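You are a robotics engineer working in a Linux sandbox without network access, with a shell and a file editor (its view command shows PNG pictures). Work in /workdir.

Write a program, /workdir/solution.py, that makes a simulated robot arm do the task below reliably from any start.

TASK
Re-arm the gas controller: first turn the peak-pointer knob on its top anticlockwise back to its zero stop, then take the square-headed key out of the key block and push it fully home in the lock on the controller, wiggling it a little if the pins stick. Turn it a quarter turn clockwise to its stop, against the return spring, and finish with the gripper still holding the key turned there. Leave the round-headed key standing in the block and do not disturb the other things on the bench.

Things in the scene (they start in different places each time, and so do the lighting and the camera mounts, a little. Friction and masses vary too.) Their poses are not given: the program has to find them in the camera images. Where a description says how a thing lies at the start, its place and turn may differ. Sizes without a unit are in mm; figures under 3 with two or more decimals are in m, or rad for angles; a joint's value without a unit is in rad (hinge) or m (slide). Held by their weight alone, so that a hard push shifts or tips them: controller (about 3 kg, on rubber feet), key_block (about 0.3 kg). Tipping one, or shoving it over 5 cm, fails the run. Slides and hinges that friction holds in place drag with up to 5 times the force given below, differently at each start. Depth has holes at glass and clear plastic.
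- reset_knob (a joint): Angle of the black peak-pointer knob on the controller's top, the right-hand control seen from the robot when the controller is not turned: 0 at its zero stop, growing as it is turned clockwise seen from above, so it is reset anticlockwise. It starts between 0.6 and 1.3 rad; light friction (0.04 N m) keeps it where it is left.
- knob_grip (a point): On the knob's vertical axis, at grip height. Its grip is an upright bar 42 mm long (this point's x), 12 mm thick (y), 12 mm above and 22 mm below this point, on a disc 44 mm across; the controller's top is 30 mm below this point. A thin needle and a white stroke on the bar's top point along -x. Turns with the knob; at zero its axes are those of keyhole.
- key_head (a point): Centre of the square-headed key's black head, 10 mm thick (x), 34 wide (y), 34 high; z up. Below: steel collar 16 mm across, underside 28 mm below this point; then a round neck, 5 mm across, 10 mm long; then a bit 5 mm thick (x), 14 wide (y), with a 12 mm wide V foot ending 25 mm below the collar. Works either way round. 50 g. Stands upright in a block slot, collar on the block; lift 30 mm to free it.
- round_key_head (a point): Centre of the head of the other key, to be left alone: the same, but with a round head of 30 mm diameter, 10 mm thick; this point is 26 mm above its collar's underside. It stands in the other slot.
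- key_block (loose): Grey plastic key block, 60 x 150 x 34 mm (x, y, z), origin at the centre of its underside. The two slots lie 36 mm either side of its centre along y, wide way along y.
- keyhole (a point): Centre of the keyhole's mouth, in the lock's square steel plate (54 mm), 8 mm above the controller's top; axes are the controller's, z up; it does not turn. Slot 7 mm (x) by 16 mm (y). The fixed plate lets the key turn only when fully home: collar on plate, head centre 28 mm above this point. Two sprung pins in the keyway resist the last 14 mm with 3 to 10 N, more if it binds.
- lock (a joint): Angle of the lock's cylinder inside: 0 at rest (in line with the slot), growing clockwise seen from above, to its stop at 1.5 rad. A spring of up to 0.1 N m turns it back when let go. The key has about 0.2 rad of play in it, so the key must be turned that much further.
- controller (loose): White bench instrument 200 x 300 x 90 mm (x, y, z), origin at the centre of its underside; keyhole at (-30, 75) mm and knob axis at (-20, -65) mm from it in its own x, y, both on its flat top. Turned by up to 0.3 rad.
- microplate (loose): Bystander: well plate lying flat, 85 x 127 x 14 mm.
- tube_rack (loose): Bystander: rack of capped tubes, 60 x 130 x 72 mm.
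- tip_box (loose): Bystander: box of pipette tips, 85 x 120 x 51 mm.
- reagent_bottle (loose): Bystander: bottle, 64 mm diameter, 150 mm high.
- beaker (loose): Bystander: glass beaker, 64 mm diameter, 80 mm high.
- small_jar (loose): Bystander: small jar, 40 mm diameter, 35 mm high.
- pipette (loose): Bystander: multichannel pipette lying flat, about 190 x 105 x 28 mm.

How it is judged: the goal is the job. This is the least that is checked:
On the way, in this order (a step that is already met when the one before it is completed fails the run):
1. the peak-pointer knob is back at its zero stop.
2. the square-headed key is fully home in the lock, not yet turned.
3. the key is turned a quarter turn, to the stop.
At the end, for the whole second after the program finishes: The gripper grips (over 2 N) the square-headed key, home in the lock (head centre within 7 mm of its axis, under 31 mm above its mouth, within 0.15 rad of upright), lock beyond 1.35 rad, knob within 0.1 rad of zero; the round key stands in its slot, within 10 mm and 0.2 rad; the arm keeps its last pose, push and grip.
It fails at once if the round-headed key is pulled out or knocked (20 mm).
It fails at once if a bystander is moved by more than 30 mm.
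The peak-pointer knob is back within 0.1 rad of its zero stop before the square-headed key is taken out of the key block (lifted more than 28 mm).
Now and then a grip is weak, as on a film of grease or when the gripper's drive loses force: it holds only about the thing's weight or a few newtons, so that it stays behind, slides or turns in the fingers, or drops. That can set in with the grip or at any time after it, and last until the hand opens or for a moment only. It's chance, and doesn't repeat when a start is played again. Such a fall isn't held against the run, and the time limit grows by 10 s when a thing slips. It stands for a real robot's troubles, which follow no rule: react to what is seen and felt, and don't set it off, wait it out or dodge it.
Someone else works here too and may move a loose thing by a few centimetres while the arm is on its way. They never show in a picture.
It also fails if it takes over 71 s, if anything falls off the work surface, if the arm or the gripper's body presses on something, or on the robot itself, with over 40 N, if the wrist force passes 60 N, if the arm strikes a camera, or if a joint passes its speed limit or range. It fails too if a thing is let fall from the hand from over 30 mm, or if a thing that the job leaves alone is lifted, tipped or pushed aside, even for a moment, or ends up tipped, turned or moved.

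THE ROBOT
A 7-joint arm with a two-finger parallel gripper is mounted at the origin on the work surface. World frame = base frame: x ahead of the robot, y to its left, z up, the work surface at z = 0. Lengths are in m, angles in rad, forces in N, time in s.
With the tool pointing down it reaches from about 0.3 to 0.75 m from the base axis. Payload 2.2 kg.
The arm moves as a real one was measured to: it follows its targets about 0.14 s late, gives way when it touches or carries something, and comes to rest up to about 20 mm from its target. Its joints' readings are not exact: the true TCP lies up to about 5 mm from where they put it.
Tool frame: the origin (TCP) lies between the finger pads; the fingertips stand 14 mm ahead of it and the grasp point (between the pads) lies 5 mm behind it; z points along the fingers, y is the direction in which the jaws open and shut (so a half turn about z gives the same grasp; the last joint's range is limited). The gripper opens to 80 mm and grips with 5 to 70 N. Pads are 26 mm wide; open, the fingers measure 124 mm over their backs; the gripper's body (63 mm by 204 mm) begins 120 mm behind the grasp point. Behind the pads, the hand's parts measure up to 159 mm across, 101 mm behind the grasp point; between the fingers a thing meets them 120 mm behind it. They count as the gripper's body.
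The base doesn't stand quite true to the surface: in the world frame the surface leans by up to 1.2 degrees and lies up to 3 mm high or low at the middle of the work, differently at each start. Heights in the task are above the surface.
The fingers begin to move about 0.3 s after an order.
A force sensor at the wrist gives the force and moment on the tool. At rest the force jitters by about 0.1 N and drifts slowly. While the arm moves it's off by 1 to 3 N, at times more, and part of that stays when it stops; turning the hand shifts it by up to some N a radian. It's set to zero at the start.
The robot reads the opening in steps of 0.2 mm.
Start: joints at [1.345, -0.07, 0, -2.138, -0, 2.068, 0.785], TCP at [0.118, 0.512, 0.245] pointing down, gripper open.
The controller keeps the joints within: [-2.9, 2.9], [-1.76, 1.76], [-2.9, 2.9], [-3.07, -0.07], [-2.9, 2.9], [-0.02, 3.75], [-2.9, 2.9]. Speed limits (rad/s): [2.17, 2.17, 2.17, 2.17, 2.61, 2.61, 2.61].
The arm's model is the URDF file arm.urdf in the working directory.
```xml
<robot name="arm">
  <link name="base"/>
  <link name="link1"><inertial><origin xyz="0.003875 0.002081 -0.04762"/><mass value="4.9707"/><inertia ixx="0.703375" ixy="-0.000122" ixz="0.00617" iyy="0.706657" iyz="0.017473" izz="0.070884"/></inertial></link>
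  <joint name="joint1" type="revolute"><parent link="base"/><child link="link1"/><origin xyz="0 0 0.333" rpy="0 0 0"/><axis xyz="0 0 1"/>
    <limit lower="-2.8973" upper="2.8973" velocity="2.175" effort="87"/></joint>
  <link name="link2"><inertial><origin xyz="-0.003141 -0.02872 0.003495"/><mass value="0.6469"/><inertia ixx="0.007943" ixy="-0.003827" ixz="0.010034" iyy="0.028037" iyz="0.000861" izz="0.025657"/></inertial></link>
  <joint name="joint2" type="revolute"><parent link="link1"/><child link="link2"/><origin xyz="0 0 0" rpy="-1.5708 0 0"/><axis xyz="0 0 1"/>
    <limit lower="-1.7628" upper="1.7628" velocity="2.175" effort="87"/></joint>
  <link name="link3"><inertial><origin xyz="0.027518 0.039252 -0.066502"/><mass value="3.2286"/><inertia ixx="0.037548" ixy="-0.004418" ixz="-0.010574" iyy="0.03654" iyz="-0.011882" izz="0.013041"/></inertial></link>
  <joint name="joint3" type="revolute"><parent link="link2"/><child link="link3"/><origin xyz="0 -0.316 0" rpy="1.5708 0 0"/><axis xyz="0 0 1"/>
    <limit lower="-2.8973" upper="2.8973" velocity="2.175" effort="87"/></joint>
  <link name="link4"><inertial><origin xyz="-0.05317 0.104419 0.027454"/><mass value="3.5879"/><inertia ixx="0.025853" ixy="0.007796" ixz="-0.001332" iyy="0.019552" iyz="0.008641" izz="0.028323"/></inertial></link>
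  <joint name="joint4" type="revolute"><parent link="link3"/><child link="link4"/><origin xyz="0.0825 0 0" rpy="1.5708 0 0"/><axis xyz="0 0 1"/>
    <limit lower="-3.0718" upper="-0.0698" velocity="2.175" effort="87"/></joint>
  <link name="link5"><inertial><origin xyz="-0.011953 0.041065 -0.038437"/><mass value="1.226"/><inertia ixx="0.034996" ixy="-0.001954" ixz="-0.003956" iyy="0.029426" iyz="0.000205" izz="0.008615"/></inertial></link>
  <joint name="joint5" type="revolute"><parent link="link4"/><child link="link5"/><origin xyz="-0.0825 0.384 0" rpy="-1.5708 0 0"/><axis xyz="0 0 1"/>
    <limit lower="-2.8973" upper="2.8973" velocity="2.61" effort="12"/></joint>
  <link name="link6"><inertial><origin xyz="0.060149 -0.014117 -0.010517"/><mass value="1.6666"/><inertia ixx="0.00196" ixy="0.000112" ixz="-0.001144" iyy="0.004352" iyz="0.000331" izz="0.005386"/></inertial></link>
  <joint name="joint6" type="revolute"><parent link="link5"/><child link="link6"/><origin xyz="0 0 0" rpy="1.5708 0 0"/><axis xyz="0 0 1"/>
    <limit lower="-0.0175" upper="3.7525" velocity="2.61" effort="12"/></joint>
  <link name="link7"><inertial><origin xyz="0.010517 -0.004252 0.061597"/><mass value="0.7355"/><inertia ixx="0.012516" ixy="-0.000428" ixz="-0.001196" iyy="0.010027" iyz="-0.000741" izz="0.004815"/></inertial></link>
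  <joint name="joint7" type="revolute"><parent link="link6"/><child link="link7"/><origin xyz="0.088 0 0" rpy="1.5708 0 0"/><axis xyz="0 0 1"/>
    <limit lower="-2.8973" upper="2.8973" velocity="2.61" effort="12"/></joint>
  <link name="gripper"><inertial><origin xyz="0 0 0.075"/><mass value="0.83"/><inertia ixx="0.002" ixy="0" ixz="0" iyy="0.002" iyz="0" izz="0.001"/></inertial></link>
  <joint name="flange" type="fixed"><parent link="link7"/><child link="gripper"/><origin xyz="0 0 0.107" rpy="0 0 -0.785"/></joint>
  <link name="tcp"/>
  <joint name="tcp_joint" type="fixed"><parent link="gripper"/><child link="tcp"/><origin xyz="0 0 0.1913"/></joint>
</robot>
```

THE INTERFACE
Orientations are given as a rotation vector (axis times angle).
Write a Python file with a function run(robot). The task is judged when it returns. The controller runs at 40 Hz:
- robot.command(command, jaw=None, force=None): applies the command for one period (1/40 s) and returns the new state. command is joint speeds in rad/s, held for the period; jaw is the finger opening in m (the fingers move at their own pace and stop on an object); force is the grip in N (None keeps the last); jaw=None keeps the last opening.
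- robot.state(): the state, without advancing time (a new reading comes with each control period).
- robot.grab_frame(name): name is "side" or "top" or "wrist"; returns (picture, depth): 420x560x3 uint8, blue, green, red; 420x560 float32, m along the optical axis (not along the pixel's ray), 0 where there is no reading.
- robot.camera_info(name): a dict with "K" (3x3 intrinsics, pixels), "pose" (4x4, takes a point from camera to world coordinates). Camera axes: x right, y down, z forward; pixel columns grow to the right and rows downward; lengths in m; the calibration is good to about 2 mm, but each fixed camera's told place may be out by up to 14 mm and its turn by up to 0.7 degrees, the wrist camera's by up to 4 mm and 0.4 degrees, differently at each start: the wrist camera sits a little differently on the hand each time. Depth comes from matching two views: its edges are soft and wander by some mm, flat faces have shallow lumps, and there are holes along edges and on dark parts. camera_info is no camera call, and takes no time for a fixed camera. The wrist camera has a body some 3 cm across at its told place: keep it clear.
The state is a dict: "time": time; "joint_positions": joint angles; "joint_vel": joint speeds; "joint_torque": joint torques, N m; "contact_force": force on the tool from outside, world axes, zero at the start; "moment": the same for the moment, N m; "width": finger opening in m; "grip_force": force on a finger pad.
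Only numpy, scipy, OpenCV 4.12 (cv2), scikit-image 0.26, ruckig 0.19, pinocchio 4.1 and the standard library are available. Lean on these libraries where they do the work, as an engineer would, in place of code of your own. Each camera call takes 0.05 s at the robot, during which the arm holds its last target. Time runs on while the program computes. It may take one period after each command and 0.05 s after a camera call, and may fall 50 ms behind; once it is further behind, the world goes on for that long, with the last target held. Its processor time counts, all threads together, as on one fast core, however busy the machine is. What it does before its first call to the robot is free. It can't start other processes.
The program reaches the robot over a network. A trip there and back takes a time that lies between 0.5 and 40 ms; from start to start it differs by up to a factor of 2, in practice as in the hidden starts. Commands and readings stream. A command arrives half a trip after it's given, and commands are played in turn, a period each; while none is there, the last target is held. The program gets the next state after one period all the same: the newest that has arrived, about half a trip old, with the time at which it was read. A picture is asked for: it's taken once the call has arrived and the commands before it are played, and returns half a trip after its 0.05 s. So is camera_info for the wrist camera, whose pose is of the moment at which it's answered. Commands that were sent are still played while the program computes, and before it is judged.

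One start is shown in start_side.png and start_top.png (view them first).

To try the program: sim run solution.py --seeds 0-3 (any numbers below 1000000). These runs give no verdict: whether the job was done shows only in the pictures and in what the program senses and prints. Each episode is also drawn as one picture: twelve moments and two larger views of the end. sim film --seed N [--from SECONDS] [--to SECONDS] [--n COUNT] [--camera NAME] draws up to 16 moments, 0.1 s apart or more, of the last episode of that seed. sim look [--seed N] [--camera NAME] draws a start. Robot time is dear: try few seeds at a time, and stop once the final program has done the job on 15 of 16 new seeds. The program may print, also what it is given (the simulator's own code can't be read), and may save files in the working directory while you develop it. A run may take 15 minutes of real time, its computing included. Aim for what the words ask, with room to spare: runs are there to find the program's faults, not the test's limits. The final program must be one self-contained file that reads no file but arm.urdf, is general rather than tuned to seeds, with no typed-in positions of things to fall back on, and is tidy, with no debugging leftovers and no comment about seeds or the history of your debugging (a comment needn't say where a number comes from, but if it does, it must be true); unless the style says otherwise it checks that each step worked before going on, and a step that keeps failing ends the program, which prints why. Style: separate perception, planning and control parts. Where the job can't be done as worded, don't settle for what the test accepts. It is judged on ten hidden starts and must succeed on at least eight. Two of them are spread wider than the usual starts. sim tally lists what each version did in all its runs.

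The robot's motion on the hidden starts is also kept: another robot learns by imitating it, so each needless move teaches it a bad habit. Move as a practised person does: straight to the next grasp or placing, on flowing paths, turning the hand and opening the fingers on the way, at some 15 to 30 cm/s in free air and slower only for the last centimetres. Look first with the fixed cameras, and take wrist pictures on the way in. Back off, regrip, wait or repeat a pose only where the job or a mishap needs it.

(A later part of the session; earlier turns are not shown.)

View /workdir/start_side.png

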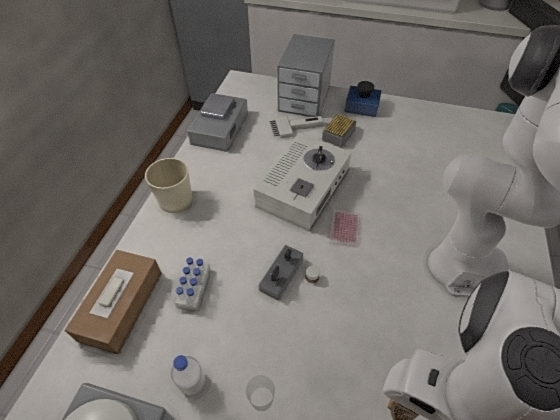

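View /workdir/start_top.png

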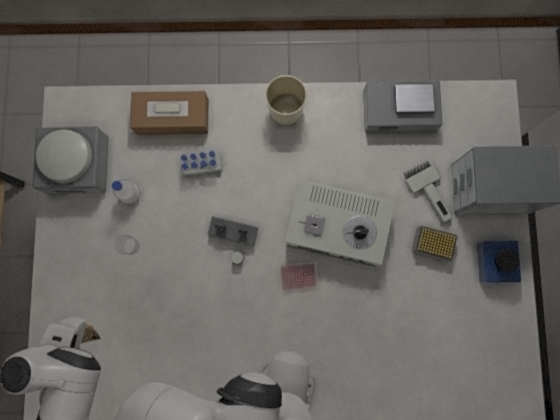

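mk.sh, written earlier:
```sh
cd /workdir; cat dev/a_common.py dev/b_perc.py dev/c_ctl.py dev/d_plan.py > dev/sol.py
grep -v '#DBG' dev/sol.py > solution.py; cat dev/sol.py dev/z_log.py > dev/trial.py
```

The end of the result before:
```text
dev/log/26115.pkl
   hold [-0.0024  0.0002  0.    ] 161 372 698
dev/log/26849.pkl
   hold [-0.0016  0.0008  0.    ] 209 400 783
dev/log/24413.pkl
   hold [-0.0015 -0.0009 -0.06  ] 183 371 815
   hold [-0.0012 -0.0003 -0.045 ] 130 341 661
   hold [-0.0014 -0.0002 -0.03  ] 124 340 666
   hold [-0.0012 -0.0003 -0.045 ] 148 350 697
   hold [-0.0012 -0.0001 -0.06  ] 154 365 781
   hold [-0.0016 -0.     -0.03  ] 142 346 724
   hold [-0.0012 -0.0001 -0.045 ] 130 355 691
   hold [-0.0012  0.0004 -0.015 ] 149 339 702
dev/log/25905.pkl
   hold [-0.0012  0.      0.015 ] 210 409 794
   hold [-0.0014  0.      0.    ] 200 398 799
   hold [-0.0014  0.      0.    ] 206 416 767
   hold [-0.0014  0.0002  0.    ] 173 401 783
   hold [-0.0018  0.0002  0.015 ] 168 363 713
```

```bash
cd /workdir; PYTHONPATH=dev python - <<'E'
from ed import *
between(B,"    # The slot's long sides","    if shift is not None and height",'''    # The slot's near end, which the key does not hide, is sharper in the picture than in depth.
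    rim = np.array([[1, 0.2], [1, 1], [-1, 1], [-1, 0.2]]) * MOUTH_HALF @ axes(hole)[:, :2].T
    shift = fit_outline(view, view.grey, *polyline(hole[:3] + rim, 2), axes(hole).T[:2], 3, 12)
    print("   mouth", score.max(), None if shift is None else shift @ axes(hole)[:, :2] * 1e3)  #DBG
''')
between(C,"    def press_home","    def wrist_picture",'''    def press_home(self, seat, slot_axes):
        """Push the held key down to the hand pose seat; returns how far above it the hand ends.

        A key that stands on the rim is slid along the slot, one that sticks at the pins is wiggled.
        """
        _, along, up = slot_axes.T
        self.in_contact = True
        free = self.force @ up - self.push
        trail, searched, wiggled = deque(maxlen=6), 0, 0
        for _ in range(round(8 / PERIOD)):
            left, load = (self.pose[:3] - seat[:3]) @ up, self.force @ up - free
            trail.append(left)
            stalled = len(trail) == trail.maxlen and trail[0] - left < 0.0005
            on_rim = left > BLADE_LENGTH - 0.003
            if left < -0.011 or (stalled and left < 0.002 and load > 13) or max(searched, wiggled) > 120:
                break
            lag = self.deflection[:3] @ up
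            if lag > 0.001:
                self.push += 45 * PERIOD
            self.push = np.clip(min(self.push, load), 0, 0 if on_rim else 14 + 0.08 * wiggled)
            velocity = np.r_[-up * 0.04 * np.clip((0.0035 - lag) / 0.002, 0, 1), 0, 0, 0]
            if on_rim and (stalled or searched):
                velocity[:3] += along * (0.022 + 0.0003 * searched) * np.cos(2 * np.pi * searched / 48)
                searched += 1
            elif (stalled and left >= 0.002 and load > 13) or wiggled % 20:
                velocity += np.r_[0.02 * along, 0.5, 0, 0] * np.cos(2 * np.pi * wiggled / 20)
                wiggled += 1
            self.glide(velocity)
        self.halt()
        print("pressed", self.time, left, load, searched, wiggled)  #DBG
        return left

''')
sub(D,"axes(home)[:, Z])","axes(home))")
between(D,"        hold = locate_held_key(view)","        return True",'''        hold = locate_held_key(view)
        if hold is not None:
            if self.upright_tilt is None:
                self.upright_tilt = np.clip(hold.tilt, -0.06, 0.06)
            hold = hold._replace(tilt=hold.tilt - self.upright_tilt)
            self.hold = hold if has_slipped(hold) else hold._replace(tilt=0.0)
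''')
sub(D,"        self.hold = SQUARE_HOLD\n\n    def run","        self.hold = SQUARE_HOLD\n        self.upright_tilt = None    # the tilt that depth shows while the key still stands in its slot\n\n    def run")
E
sh dev/mk.sh; cat > dev/r.sh <<'E'
cd /workdir; sim run dev/trial.py --seeds $1 > dev/out_$1.txt; grep -v -e crowns -e drawn -e printed -e '^    knob [0-9].*array' -e '^    key [0-9].*\[' -e '^    hole.*\[' -e mount -e '^    grasp' dev/out_$1.txt | sed -E 's/([0-9]\.[0-9]{4})[0-9]+/\1/g; s/peaks \(.*\): //'
E
sh dev/r.sh 4-11
```

```text
seed 4: ran (18.16 s)
  {'wrist_N': 18.9, 'joint_speed': 0.5}
    knob turned 6.15 0.0568
       hold [-0.0014  0.0008  0.015 ] 202 366 771
       hold [-0.0014  0.0008  0.    ] 194 385 729
       mouth 0.4114 [-0.5776 -0.2858]
       hold [-0.0016  0.001   0.03  ] 193 360 707
       mouth 0.5130 [-0.7867  0.4592]
    pressed 14.3167 -0.0001 13.6756 0 0
       hold [-0.0014  0.0012  0.015 ] 196 387 756
    gap -0.0002 [0.0004 0.002  0.0268]
    key turned 16.8583 0.1294 1.4843 55.1788
       hold [-0.0012  0.001   0.    ] 210 401 801
    gap -0.0004 [0.0009 0.0008 0.0269]
    Done: the knob is at zero and the key is held turned at its stop.
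    GRIP 4.6:30/10.2 6.5:16/11.6 6.5:4/12.8 10.4:56/7.9
    log 26849
seed 5: ran (18.3 s)
  {'wrist_N': 20.12, 'joint_speed': 0.5}
    knob turned 5.85 0.0462
       hold [-0.002   0.0003  0.03  ] 160 349 698
       hold [-0.0018  0.0003  0.045 ] 172 359 714
       mouth 0.4571 [-0.4145 -0.39  ]
       hold [-0.0018  0.      0.015 ] 121 315 610
       mouth 0.5099 [-0.2692 -0.2927]
    pressed 14.475 8.9894e-05 13.8430 0 0
       hold [-0.0016  0.0002  0.015 ] 150 341 707
    gap -0.0001 [0.0006 0.001  0.028 ]
    key turned 17.0 0.1326 1.5101 55.1444
       hold [-0.0016  0.      0.    ] 129 334 667
    gap -0.0003 [0.0006 0.     0.0281]
    Done: the knob is at zero and the key is held turned at its stop.
    GRIP 4.7:30/10.1 6.2:17/11.4 6.2:4/12.6 10.4:55/7.9
    log 26115
seed 6: ran (18.34 s)
  {'wrist_N': 19.55, 'joint_speed': 0.5}
    knob turned 6.1167 0.0297
       hold [-0.0044 -0.0007  0.03  ] 155 381 640
       hold [-0.0044 -0.0007  0.03  ] 133 336 620
       mouth 0.4377 [-0.342  -0.1691]
       hold [-0.0044 -0.0004  0.045 ] 140 343 648
       mouth 0.5204 [-0.2558 -0.0918]
    pressed 14.6167 -0.0010 14.2779 0 0
       hold [-0.0044 -0.0005  0.03  ] 143 378 663
    gap -0.0004 [0.0004 0.0046 0.0273]
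    key turned 17.0417 0.0934 1.4851 55.0857
       hold [-0.0046 -0.0005  0.015 ] 154 375 702
    gap -0.0004 [0.0033 0.     0.0274]
    Done: the knob is at zero and the key is held turned at its stop.
    GRIP 5.0:30/10.1 6.4:16/11.3 6.5:3/12.4 10.6:56/7.7
    log 30762
seed 7: ran (23.88 s)
  {'wrist_N': 29.72, 'joint_speed': 0.5}
    knob turned 6.4667 0.0646
       hold [-0.001 -0.    -0.015] 216 442 818
       hold [-0.0014  0.      0.    ] 242 454 859
       mouth 0.4279 [ 0.3942 -0.6242]
       hold [-0.001   0.0002  0.015 ] 222 426 787
       mouth 0.5357 [ 0.2485 -0.3359]
    pressed 18.45 0.0026 30.4763 0 121
       hold [-0.0009 -0.0034 -0.015 ] 182 391 793
    gap -0.0003 [-0.0003 -0.0002  0.0304]
    REGRIP 18.5417
    pressed 19.9917 -0.0007 13.0247 0 0
       hold [-0.0008  0.0002  0.    ] 200 383 789
    gap -0.0002 [ 0.     -0.0003  0.0273]
    key turned 22.5833 0.1469 1.4893 55.4262
       hold [-0.0008  0.0002  0.015 ] 209 422 754
    gap -0.0001 [-0.001   0.0008  0.0273]
    Done: the knob is at zero and the key is held turned at its stop.
    GRIP 4.8:30/10.4 6.8:16/11.8 6.8:4/12.9 11.3:55/7.9 14.3:31/8.1 14.3:13/9.2 14.4:6/9.6 14.4:56/7.4 18.9:33/7.9 18.9:12/9.1 18.9:0/10.8 19.6:15/9.2 19.6:55/7.4
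    log 22595
seed 8: ran (20.42 s)
  {'wrist_N': 17.67, 'joint_speed': 0.5}; upsets: ['controller was moved 16 mm at 3.8 s']
    knob turned 6.675 0.0486
       hold [-0.0006  0.0008  0.    ] 268 488 892
       hold [-0.0008  0.0006  0.015 ] 265 473 825
       mouth 0.4762 [-0.6887 -1.5444]
       hold [-0.001   0.0006  0.    ] 223 425 771
       mouth 0.5849 [-0.3941 -0.2256]
    pressed 16.65 -0.0003 13.4450 0 0
       hold [-0.0008  0.0008  0.015 ] 232 455 800
    gap -2.2688e-06 [0.0002 0.0009 0.027 ]
    key turned 19.1167 0.1072 1.4790 55.1576
       hold [-0.0004  0.0006  0.    ] 281 465 941
    gap -0.0001 [-0.0005  0.0014  0.0272]
    Done: the knob is at zero and the key is held turned at its stop.
    GRIP 5.3:30/10.2 7.0:16/11.4 7.0:4/12.8 11.8:55/7.9
    log 29384
seed 9: ran (22.77 s)
  {'wrist_N': 21.13, 'joint_speed': 0.5}; upsets: ['controller was moved 22 mm at 3.1 s']
    knob turned 6.325 0.0432
       hold [-0.0028 -0.0108  0.    ] 235 394 826
       hold [-0.0004  0.0004  0.    ] 300 487 927
       hold [-0.0006  0.0004  0.    ] 273 491 908
       mouth 0.4559 [ 0.2994 -0.8581]
       hold [-0.0002  0.0004  0.015 ] 303 508 936
       mouth 0.5444 [-0.2692  0.3599]
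    pressed 17.3833 -0.0031 13.8552 0 0
       hold [-0.0003  0.0032  0.03  ] 253 459 881
    gap -8.6850e-06 [0.0004 0.0001 0.0244]
    REGRIP 17.475
    pressed 18.95 -1.1102e-05 13.7993 0 0
       hold [-0.0004 -0.0006 -0.015 ] 195 399 850
    gap -0.0002 [0.0002 0.0001 0.0279]
    key turned 21.475 0.1333 1.5132 55.3939
       hold [-0.0004 -0.0008 -0.015 ] 187 402 808
    gap -0.0003 [-0.0003  0.      0.0281]
    Done: the knob is at zero and the key is held turned at its stop.
    GRIP 4.9:30/10.4 6.7:15/11.3 6.7:4/12.4 10.8:56/7.9 11.0:31/8.1 11.1:13/9.2 11.1:5/9.7 12.0:-1/22.2 13.0:53/7.6 13.2:26/8.4 13.2:20/8.9 17.0:55/7.6 17.8:33/8.2 17.8:11/9.4 17.9:1/11.1 18.6:14/9.2 18.6:55/7.4
    log 28827
seed 10: ran (20.39 s)
  {'wrist_N': 18.03, 'joint_speed': 0.5}
    knob turned 6.7083 0.0453
       hold [-0.0004  0.0002  0.    ] 260 453 867
       hold [-0.0006  0.0002  0.    ] 263 463 856
       mouth 0.4549 [-0.6963 -0.5758]
       hold [-0.0004 -0.     -0.015 ] 247 429 838
       mouth 0.5438 [-0.1248 -0.175 ]
    pressed 16.6167 -0.0007 13.1772 0 0
       hold [-0.0004  0.0004  0.    ] 296 488 926
    gap -7.1584e-05 [0.0005 0.0003 0.0272]
    key turned 19.0917 0.1177 1.4862 55.1278
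       hold [-0.0004  0.0002 -0.015 ] 268 459 846
    gap -0.0002 [-0.0003  0.001   0.0274]
    Done: the knob is at zero and the key is held turned at its stop.
    GRIP 5.2:30/10.1 7.0:15/11.4 7.1:4/12.8 11.9:55/7.9
    log 31055
seed 11: ran (17.98 s)
  {'wrist_N': 19.08, 'joint_speed': 0.5}
    knob turned 5.775 0.0300
       hold [-0.0014 -0.0002  0.03  ] 199 397 720
       hold [-0.001  0.     0.015] 202 398 772
       mouth 0.4733 [-0.4193 -1.9272]
       hold [-0.001  -0.0002  0.    ] 196 394 758
       mouth 0.5933 [-0.5415  0.0135]
    pressed 14.1917 -0.0010 13.3863 0 0
       hold [-0.0006  0.      0.015 ] 168 371 737
    gap -0.0004 [0.0006 0.0016 0.0271]
    key turned 16.6833 0.1152 1.4990 55.1025
       hold [-0.0012  0.0002  0.03  ] 224 428 795
    gap -0.0002 [0.0004 0.0005 0.0272]
    Done: the knob is at zero and the key is held turned at its stop.
    GRIP 4.7:30/10.1 6.1:16/11.3 6.1:4/12.6 10.2:55/7.9
    log 24032
8 run
```

```bash
cd /workdir; python dev/pl.py 22595 12.5 24; cp dev/p.png dev/p7.png; python dev/pl.py 28827; grep -A14 'seed 6' dev/out_4-11.txt | cut -c1-150 | head -15
python - <<'E'
import pickle,numpy as np
np.set_printoptions(suppress=True,precision=1,linewidth=170)
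for n,a,b in(('22595',14.1,14.7),('28827',10.9,12.1)):
    S=np.array(pickle.load(open(f'dev/log/{n}.pkl','rb'))['steps']);k=(S[:,0]>a)&(S[:,0]<b);print(S[k,21],S[k,3]*1e3,sep='\n')
E
```

View /workdir/dev/p.png

View /workdir/pics/film_22_7.png

```text
seed 6: ran (18.34 s)
  peaks (forces smoothed over 0.04 s; joint_speed as a share of its limit): {'wrist_N': 19.55, 'joint_speed': 0.5}
  printed:
    mount [-0.355  -2.8497  2.2284]
    knob 3.2833 (array([ 0.5831, -0.2319,  0.1247, -0.0635, -0.0002,  0.0082]), np.float64(0.7629949707575603))
    knob 3.7667 (array([ 0.5842, -0.2347,  0.1244, -0.062 ,  0.0008,  0.01  ]), np.float64(0.7207663708007537))
    grasp 5.0417 0.010079999999999999 29.958054944872856
    knob turned 6.1167 0.029702770620279532
    knob 6.8833 (array([ 0.5847, -0.233 ,  0.1255, -0.0649, -0.0003,  0.0122]), np.float64(-0.021923248471003687))
    crowns [0.0386 0.044 ]
    key 8.6667 [ 0.6717  0.22    0.0667 -0.5092  0.0003  0.0082]
    crowns [0.0381 0.044 ]
    key 9.3 [ 0.6751  0.2237  0.0666 -0.4562  0.0027  0.0105]
    grasp 10.675 0.007728 54.99260097742081
       hold [-0.0044 -0.0007  0.03  ] 155 381 640
[55.  55.  55.  55.  55.  55.  30.8 12.8  6.3  4.9  4.4 55.7 55.  55.  55.  55.  55.  55.  55.  55.  55. ]
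[191.6 188.8 185.7 182.6 179.6 176.8 169.8 168.4 167.1 165.8 164.4 163.  161.5 160.1 158.6 157.2 155.8 154.4 153.2 152.1 151.1]
[55.  55.  55.  55.  30.8 12.8  5.3  3.1  2.6  2.4  2.3  2.3  2.3  2.3  2.3  2.3  2.3  2.3  2.3  2.3  2.3  2.3  2.3  2.3  2.3  2.3  2.3  2.3  2.3  2.3  2.3  2.3  2.3
  2.3  2.3  2.3  0.   0.   0.   0.   0.   0.   0.   0.   0. ]
[60.8 60.8 60.8 60.8 60.9 61.2 61.7 62.5 63.6 65.  66.6 68.5 70.5 78.3 80.1 81.6 82.5 82.8 82.6 82.1 81.4 80.5 79.6 78.7 77.6 76.5 75.4 74.3 73.3 72.4 71.7 71.2 70.9
 70.7 70.6 70.6 70.6 70.6 70.6 70.7 70.7 70.7 70.7 70.7 70.7]
```

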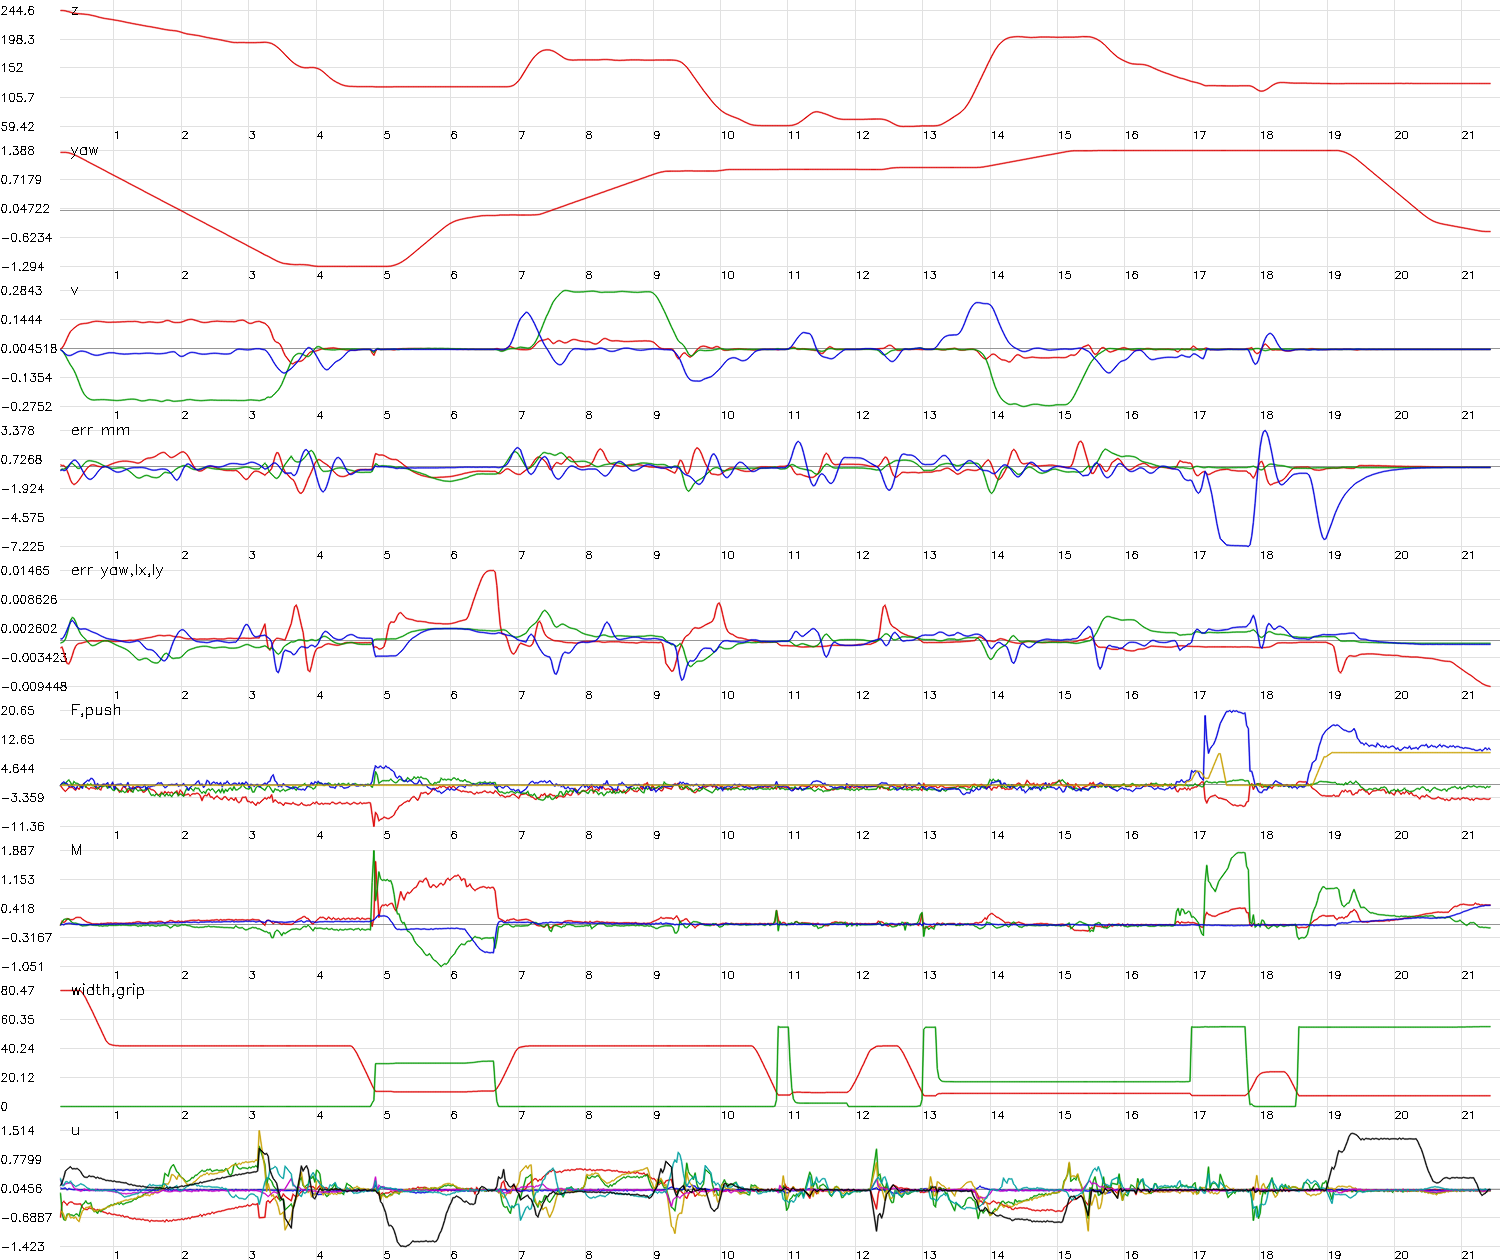

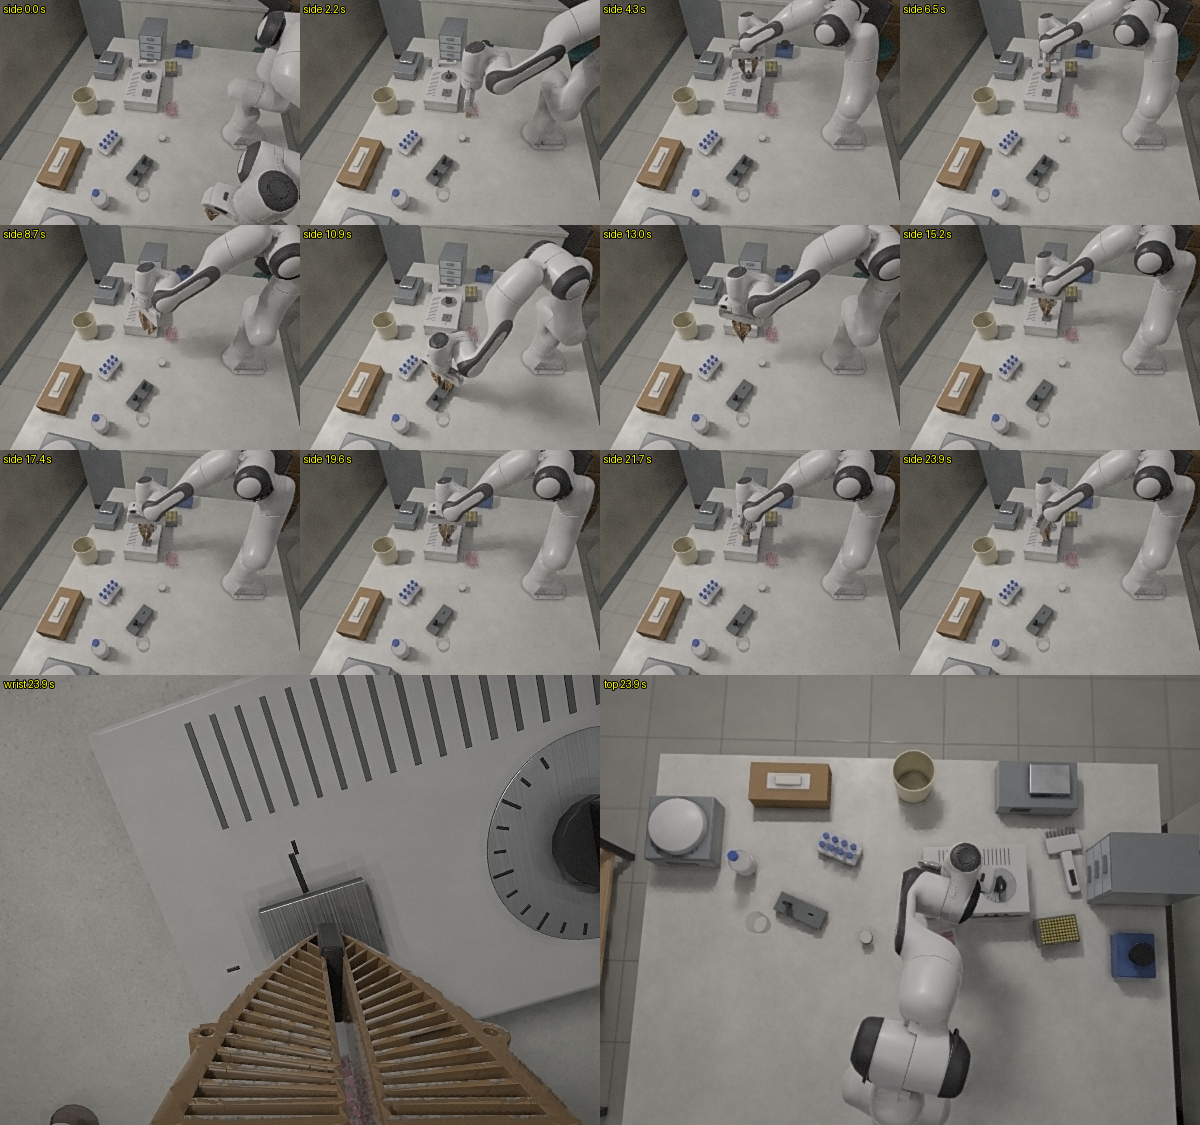

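```bash
cd /workdir; PYTHONPATH=dev python - <<'E'
from ed import *
# block: refine on the picture's edges
sub(B,'''def fit_outline(view, image, starts, ends, ways, search, least_contrast):
    """The shift, along the given directions, that lays segments on the image's edges, or None."""''','''def fit_outline(view, image, starts, ends, ways, search, least_contrast):
    """How far segments must move in each of the given ways to lie on the image's edges, or None.

    A way is one direction, or a direction for each segment.
    """''')
sub(B,"return shift @ ways / 1000 if","return shift / 1000 if")
sub(B,"mount[:3, 3] -= shift","mount[:ways, 3] -= shift")
sub(B,"shift @ axes(hole)[:, :2] * 1e3","shift * 1e3")
sub(B,"        hole[:3] += 0.6 * shift\n","        return shifted(hole, np.r_[0.6 * shift, 0])\n")
sub(B,"def locate_square_key",'''def refine_block(view, block):
    """Lay the outline of the block's top on its edges in the picture."""
    corners = np.array([[1, 1], [-1, 1], [-1, -1], [1, -1], [1, 1]]) * BLOCK_SIZE / 2
    for search in (7, 3):
        frame = axes(block)
        starts, ends = polyline(block[:3] + corners @ frame[:, :2].T, 5)
        # Where a side of the block faces the camera, its outline is that side's foot.
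        facing = np.sum(np.cross(ends - starts, frame[:, Z]) * (view.camera[:3, 3] - starts), axis=1) > 0
        drop = np.outer(facing, BLOCK_HEIGHT * frame[:, Z])
        swing = np.cross(frame[:, Z], (starts + ends) / 2 - block[:3]) / SLOT_OFFSET
        move = fit_outline(view, view.grey, starts - drop, ends - drop,
                           [frame[:, X], frame[:, Y], swing], search, 8)
        if move is None:
            break
        block = shifted(block, (move[X], move[Y], 0), move[2] / SLOT_OFFSET)
    return block


def locate_square_key''')
sub(B,"    points = view.points(block)[view","    print('   rough', block)  #DBG\n    block = refine_block(view, block)\n    points = view.points(block)[view")
E
sh dev/mk.sh; cat > dev/t4.py <<'E'
import sys,pickle,time,glob,io,contextlib;sys.path.insert(0,'dev')
from sol import *
import sol
np.set_printoptions(suppress=True,precision=4,linewidth=170);ims=[];rb=sol.refine_block
for n in sorted(glob.glob('dev/log/*.pkl')):
  L=pickle.load(open(n,'rb'));print(n);b=survey([View(f,L['info'][c]['K'],L['info'][c]['pose']) for c,f in L['frames'][1:3]])[1];k=0
  for t,f,K,cam,hand,w in L['views'][3:]:
    v=View(f,K,cam,hand)
    with contextlib.redirect_stdout(io.StringIO()):
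      sol.refine_block=lambda v,b:b;r0=locate_square_key(v,b);sol.refine_block=rb;r=locate_square_key(v,b);h=locate_held_key(v)
    if w<.012:print('  held',shifted(hand,(h.forward,0,0))[[0,1,3]]);break
    if r:
      print('  ',r0[1][[0,1,3]],r[1][[0,1,3]]);b=r[0];im=f[0].copy()
      c=np.array([[1, 1], [-1, 1], [-1, -1], [1, -1]]) * BLOCK_SIZE / 2
      cv2.polylines(im,[(v.project(b[:3]+c@axes(b)[:,:2].T)*8).astype('i4')],True,(0,255,0),1,16,3);ims.append(im[:320,170:440])
cv2.imwrite('dev/w.jpg',np.vstack([np.hstack(ims[-12:-6]),np.hstack(ims[-6:])]))
E
python dev/t4.py
```

View /workdir/dev/w.jpg

```text
dev/log/22595.pkl
   [ 0.4569  0.2812 -0.3911] [ 0.4568  0.2811 -0.3881]
   [ 0.4585  0.2804 -0.3673] [ 0.4568  0.2799 -0.3887]
  held [0.4571 0.2784 1.2042]
dev/log/24032.pkl
   [0.4654 0.2679 0.1955] [0.4648 0.2707 0.204 ]
   [0.4664 0.2697 0.2216] [0.4647 0.2689 0.1959]
  held [0.4657 0.269  1.795 ]
dev/log/24413.pkl
   [ 0.4302  0.2828 -0.3515] [ 0.4298  0.2823 -0.3544]
   [ 0.4319  0.2822 -0.3357] [ 0.43    0.2811 -0.3562]
  held [0.4271 0.2793 1.2355]
dev/log/25905.pkl
   [0.5042 0.275  0.4284] [0.5046 0.2755 0.4237]
   [0.5048 0.2759 0.4304] [0.5045 0.2746 0.4178]
  held [0.5028 0.2717 2.0014]
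dev/log/26115.pkl
   [0.4392 0.3127 0.124 ] [0.439  0.3119 0.1316]
   [0.4389 0.314  0.1415] [0.4389 0.3104 0.1321]
  held [0.4388 0.3106 1.714 ]
dev/log/26849.pkl
   [ 0.6115  0.2252 -0.0472] [ 0.6118  0.225  -0.0371]
   [ 0.6126  0.2266 -0.0259] [ 0.6116  0.2252 -0.0385]
  held [0.6131 0.2256 1.5448]
dev/log/28827.pkl
   [ 0.5675  0.2526 -0.6542] [ 0.5677  0.2527 -0.6432]
   [ 0.5691  0.2527 -0.6225] [ 0.5673  0.2523 -0.643 ]
  held [0.5684 0.2513 0.9496]
dev/log/29384.pkl
   [0.4738 0.3926 0.4612] [0.4738 0.3928 0.4568]
   [0.4729 0.3933 0.452 ] [0.4753 0.394  0.4366]
  held [0.4731 0.3927 2.0221]
dev/log/30762.pkl
   [ 0.6717  0.22   -0.5092] [ 0.6716  0.2204 -0.5077]
   [ 0.6751  0.2237 -0.4562] [ 0.6739  0.2232 -0.5098]
  held [0.6747 0.2197 1.1151]
dev/log/31055.pkl
   [0.5069 0.3253 0.6665] [0.5083 0.3266 0.6699]
   [0.5075 0.3251 0.6758] [0.5075 0.3247 0.6703]
  held [0.5092 0.3241 2.247 ]
```

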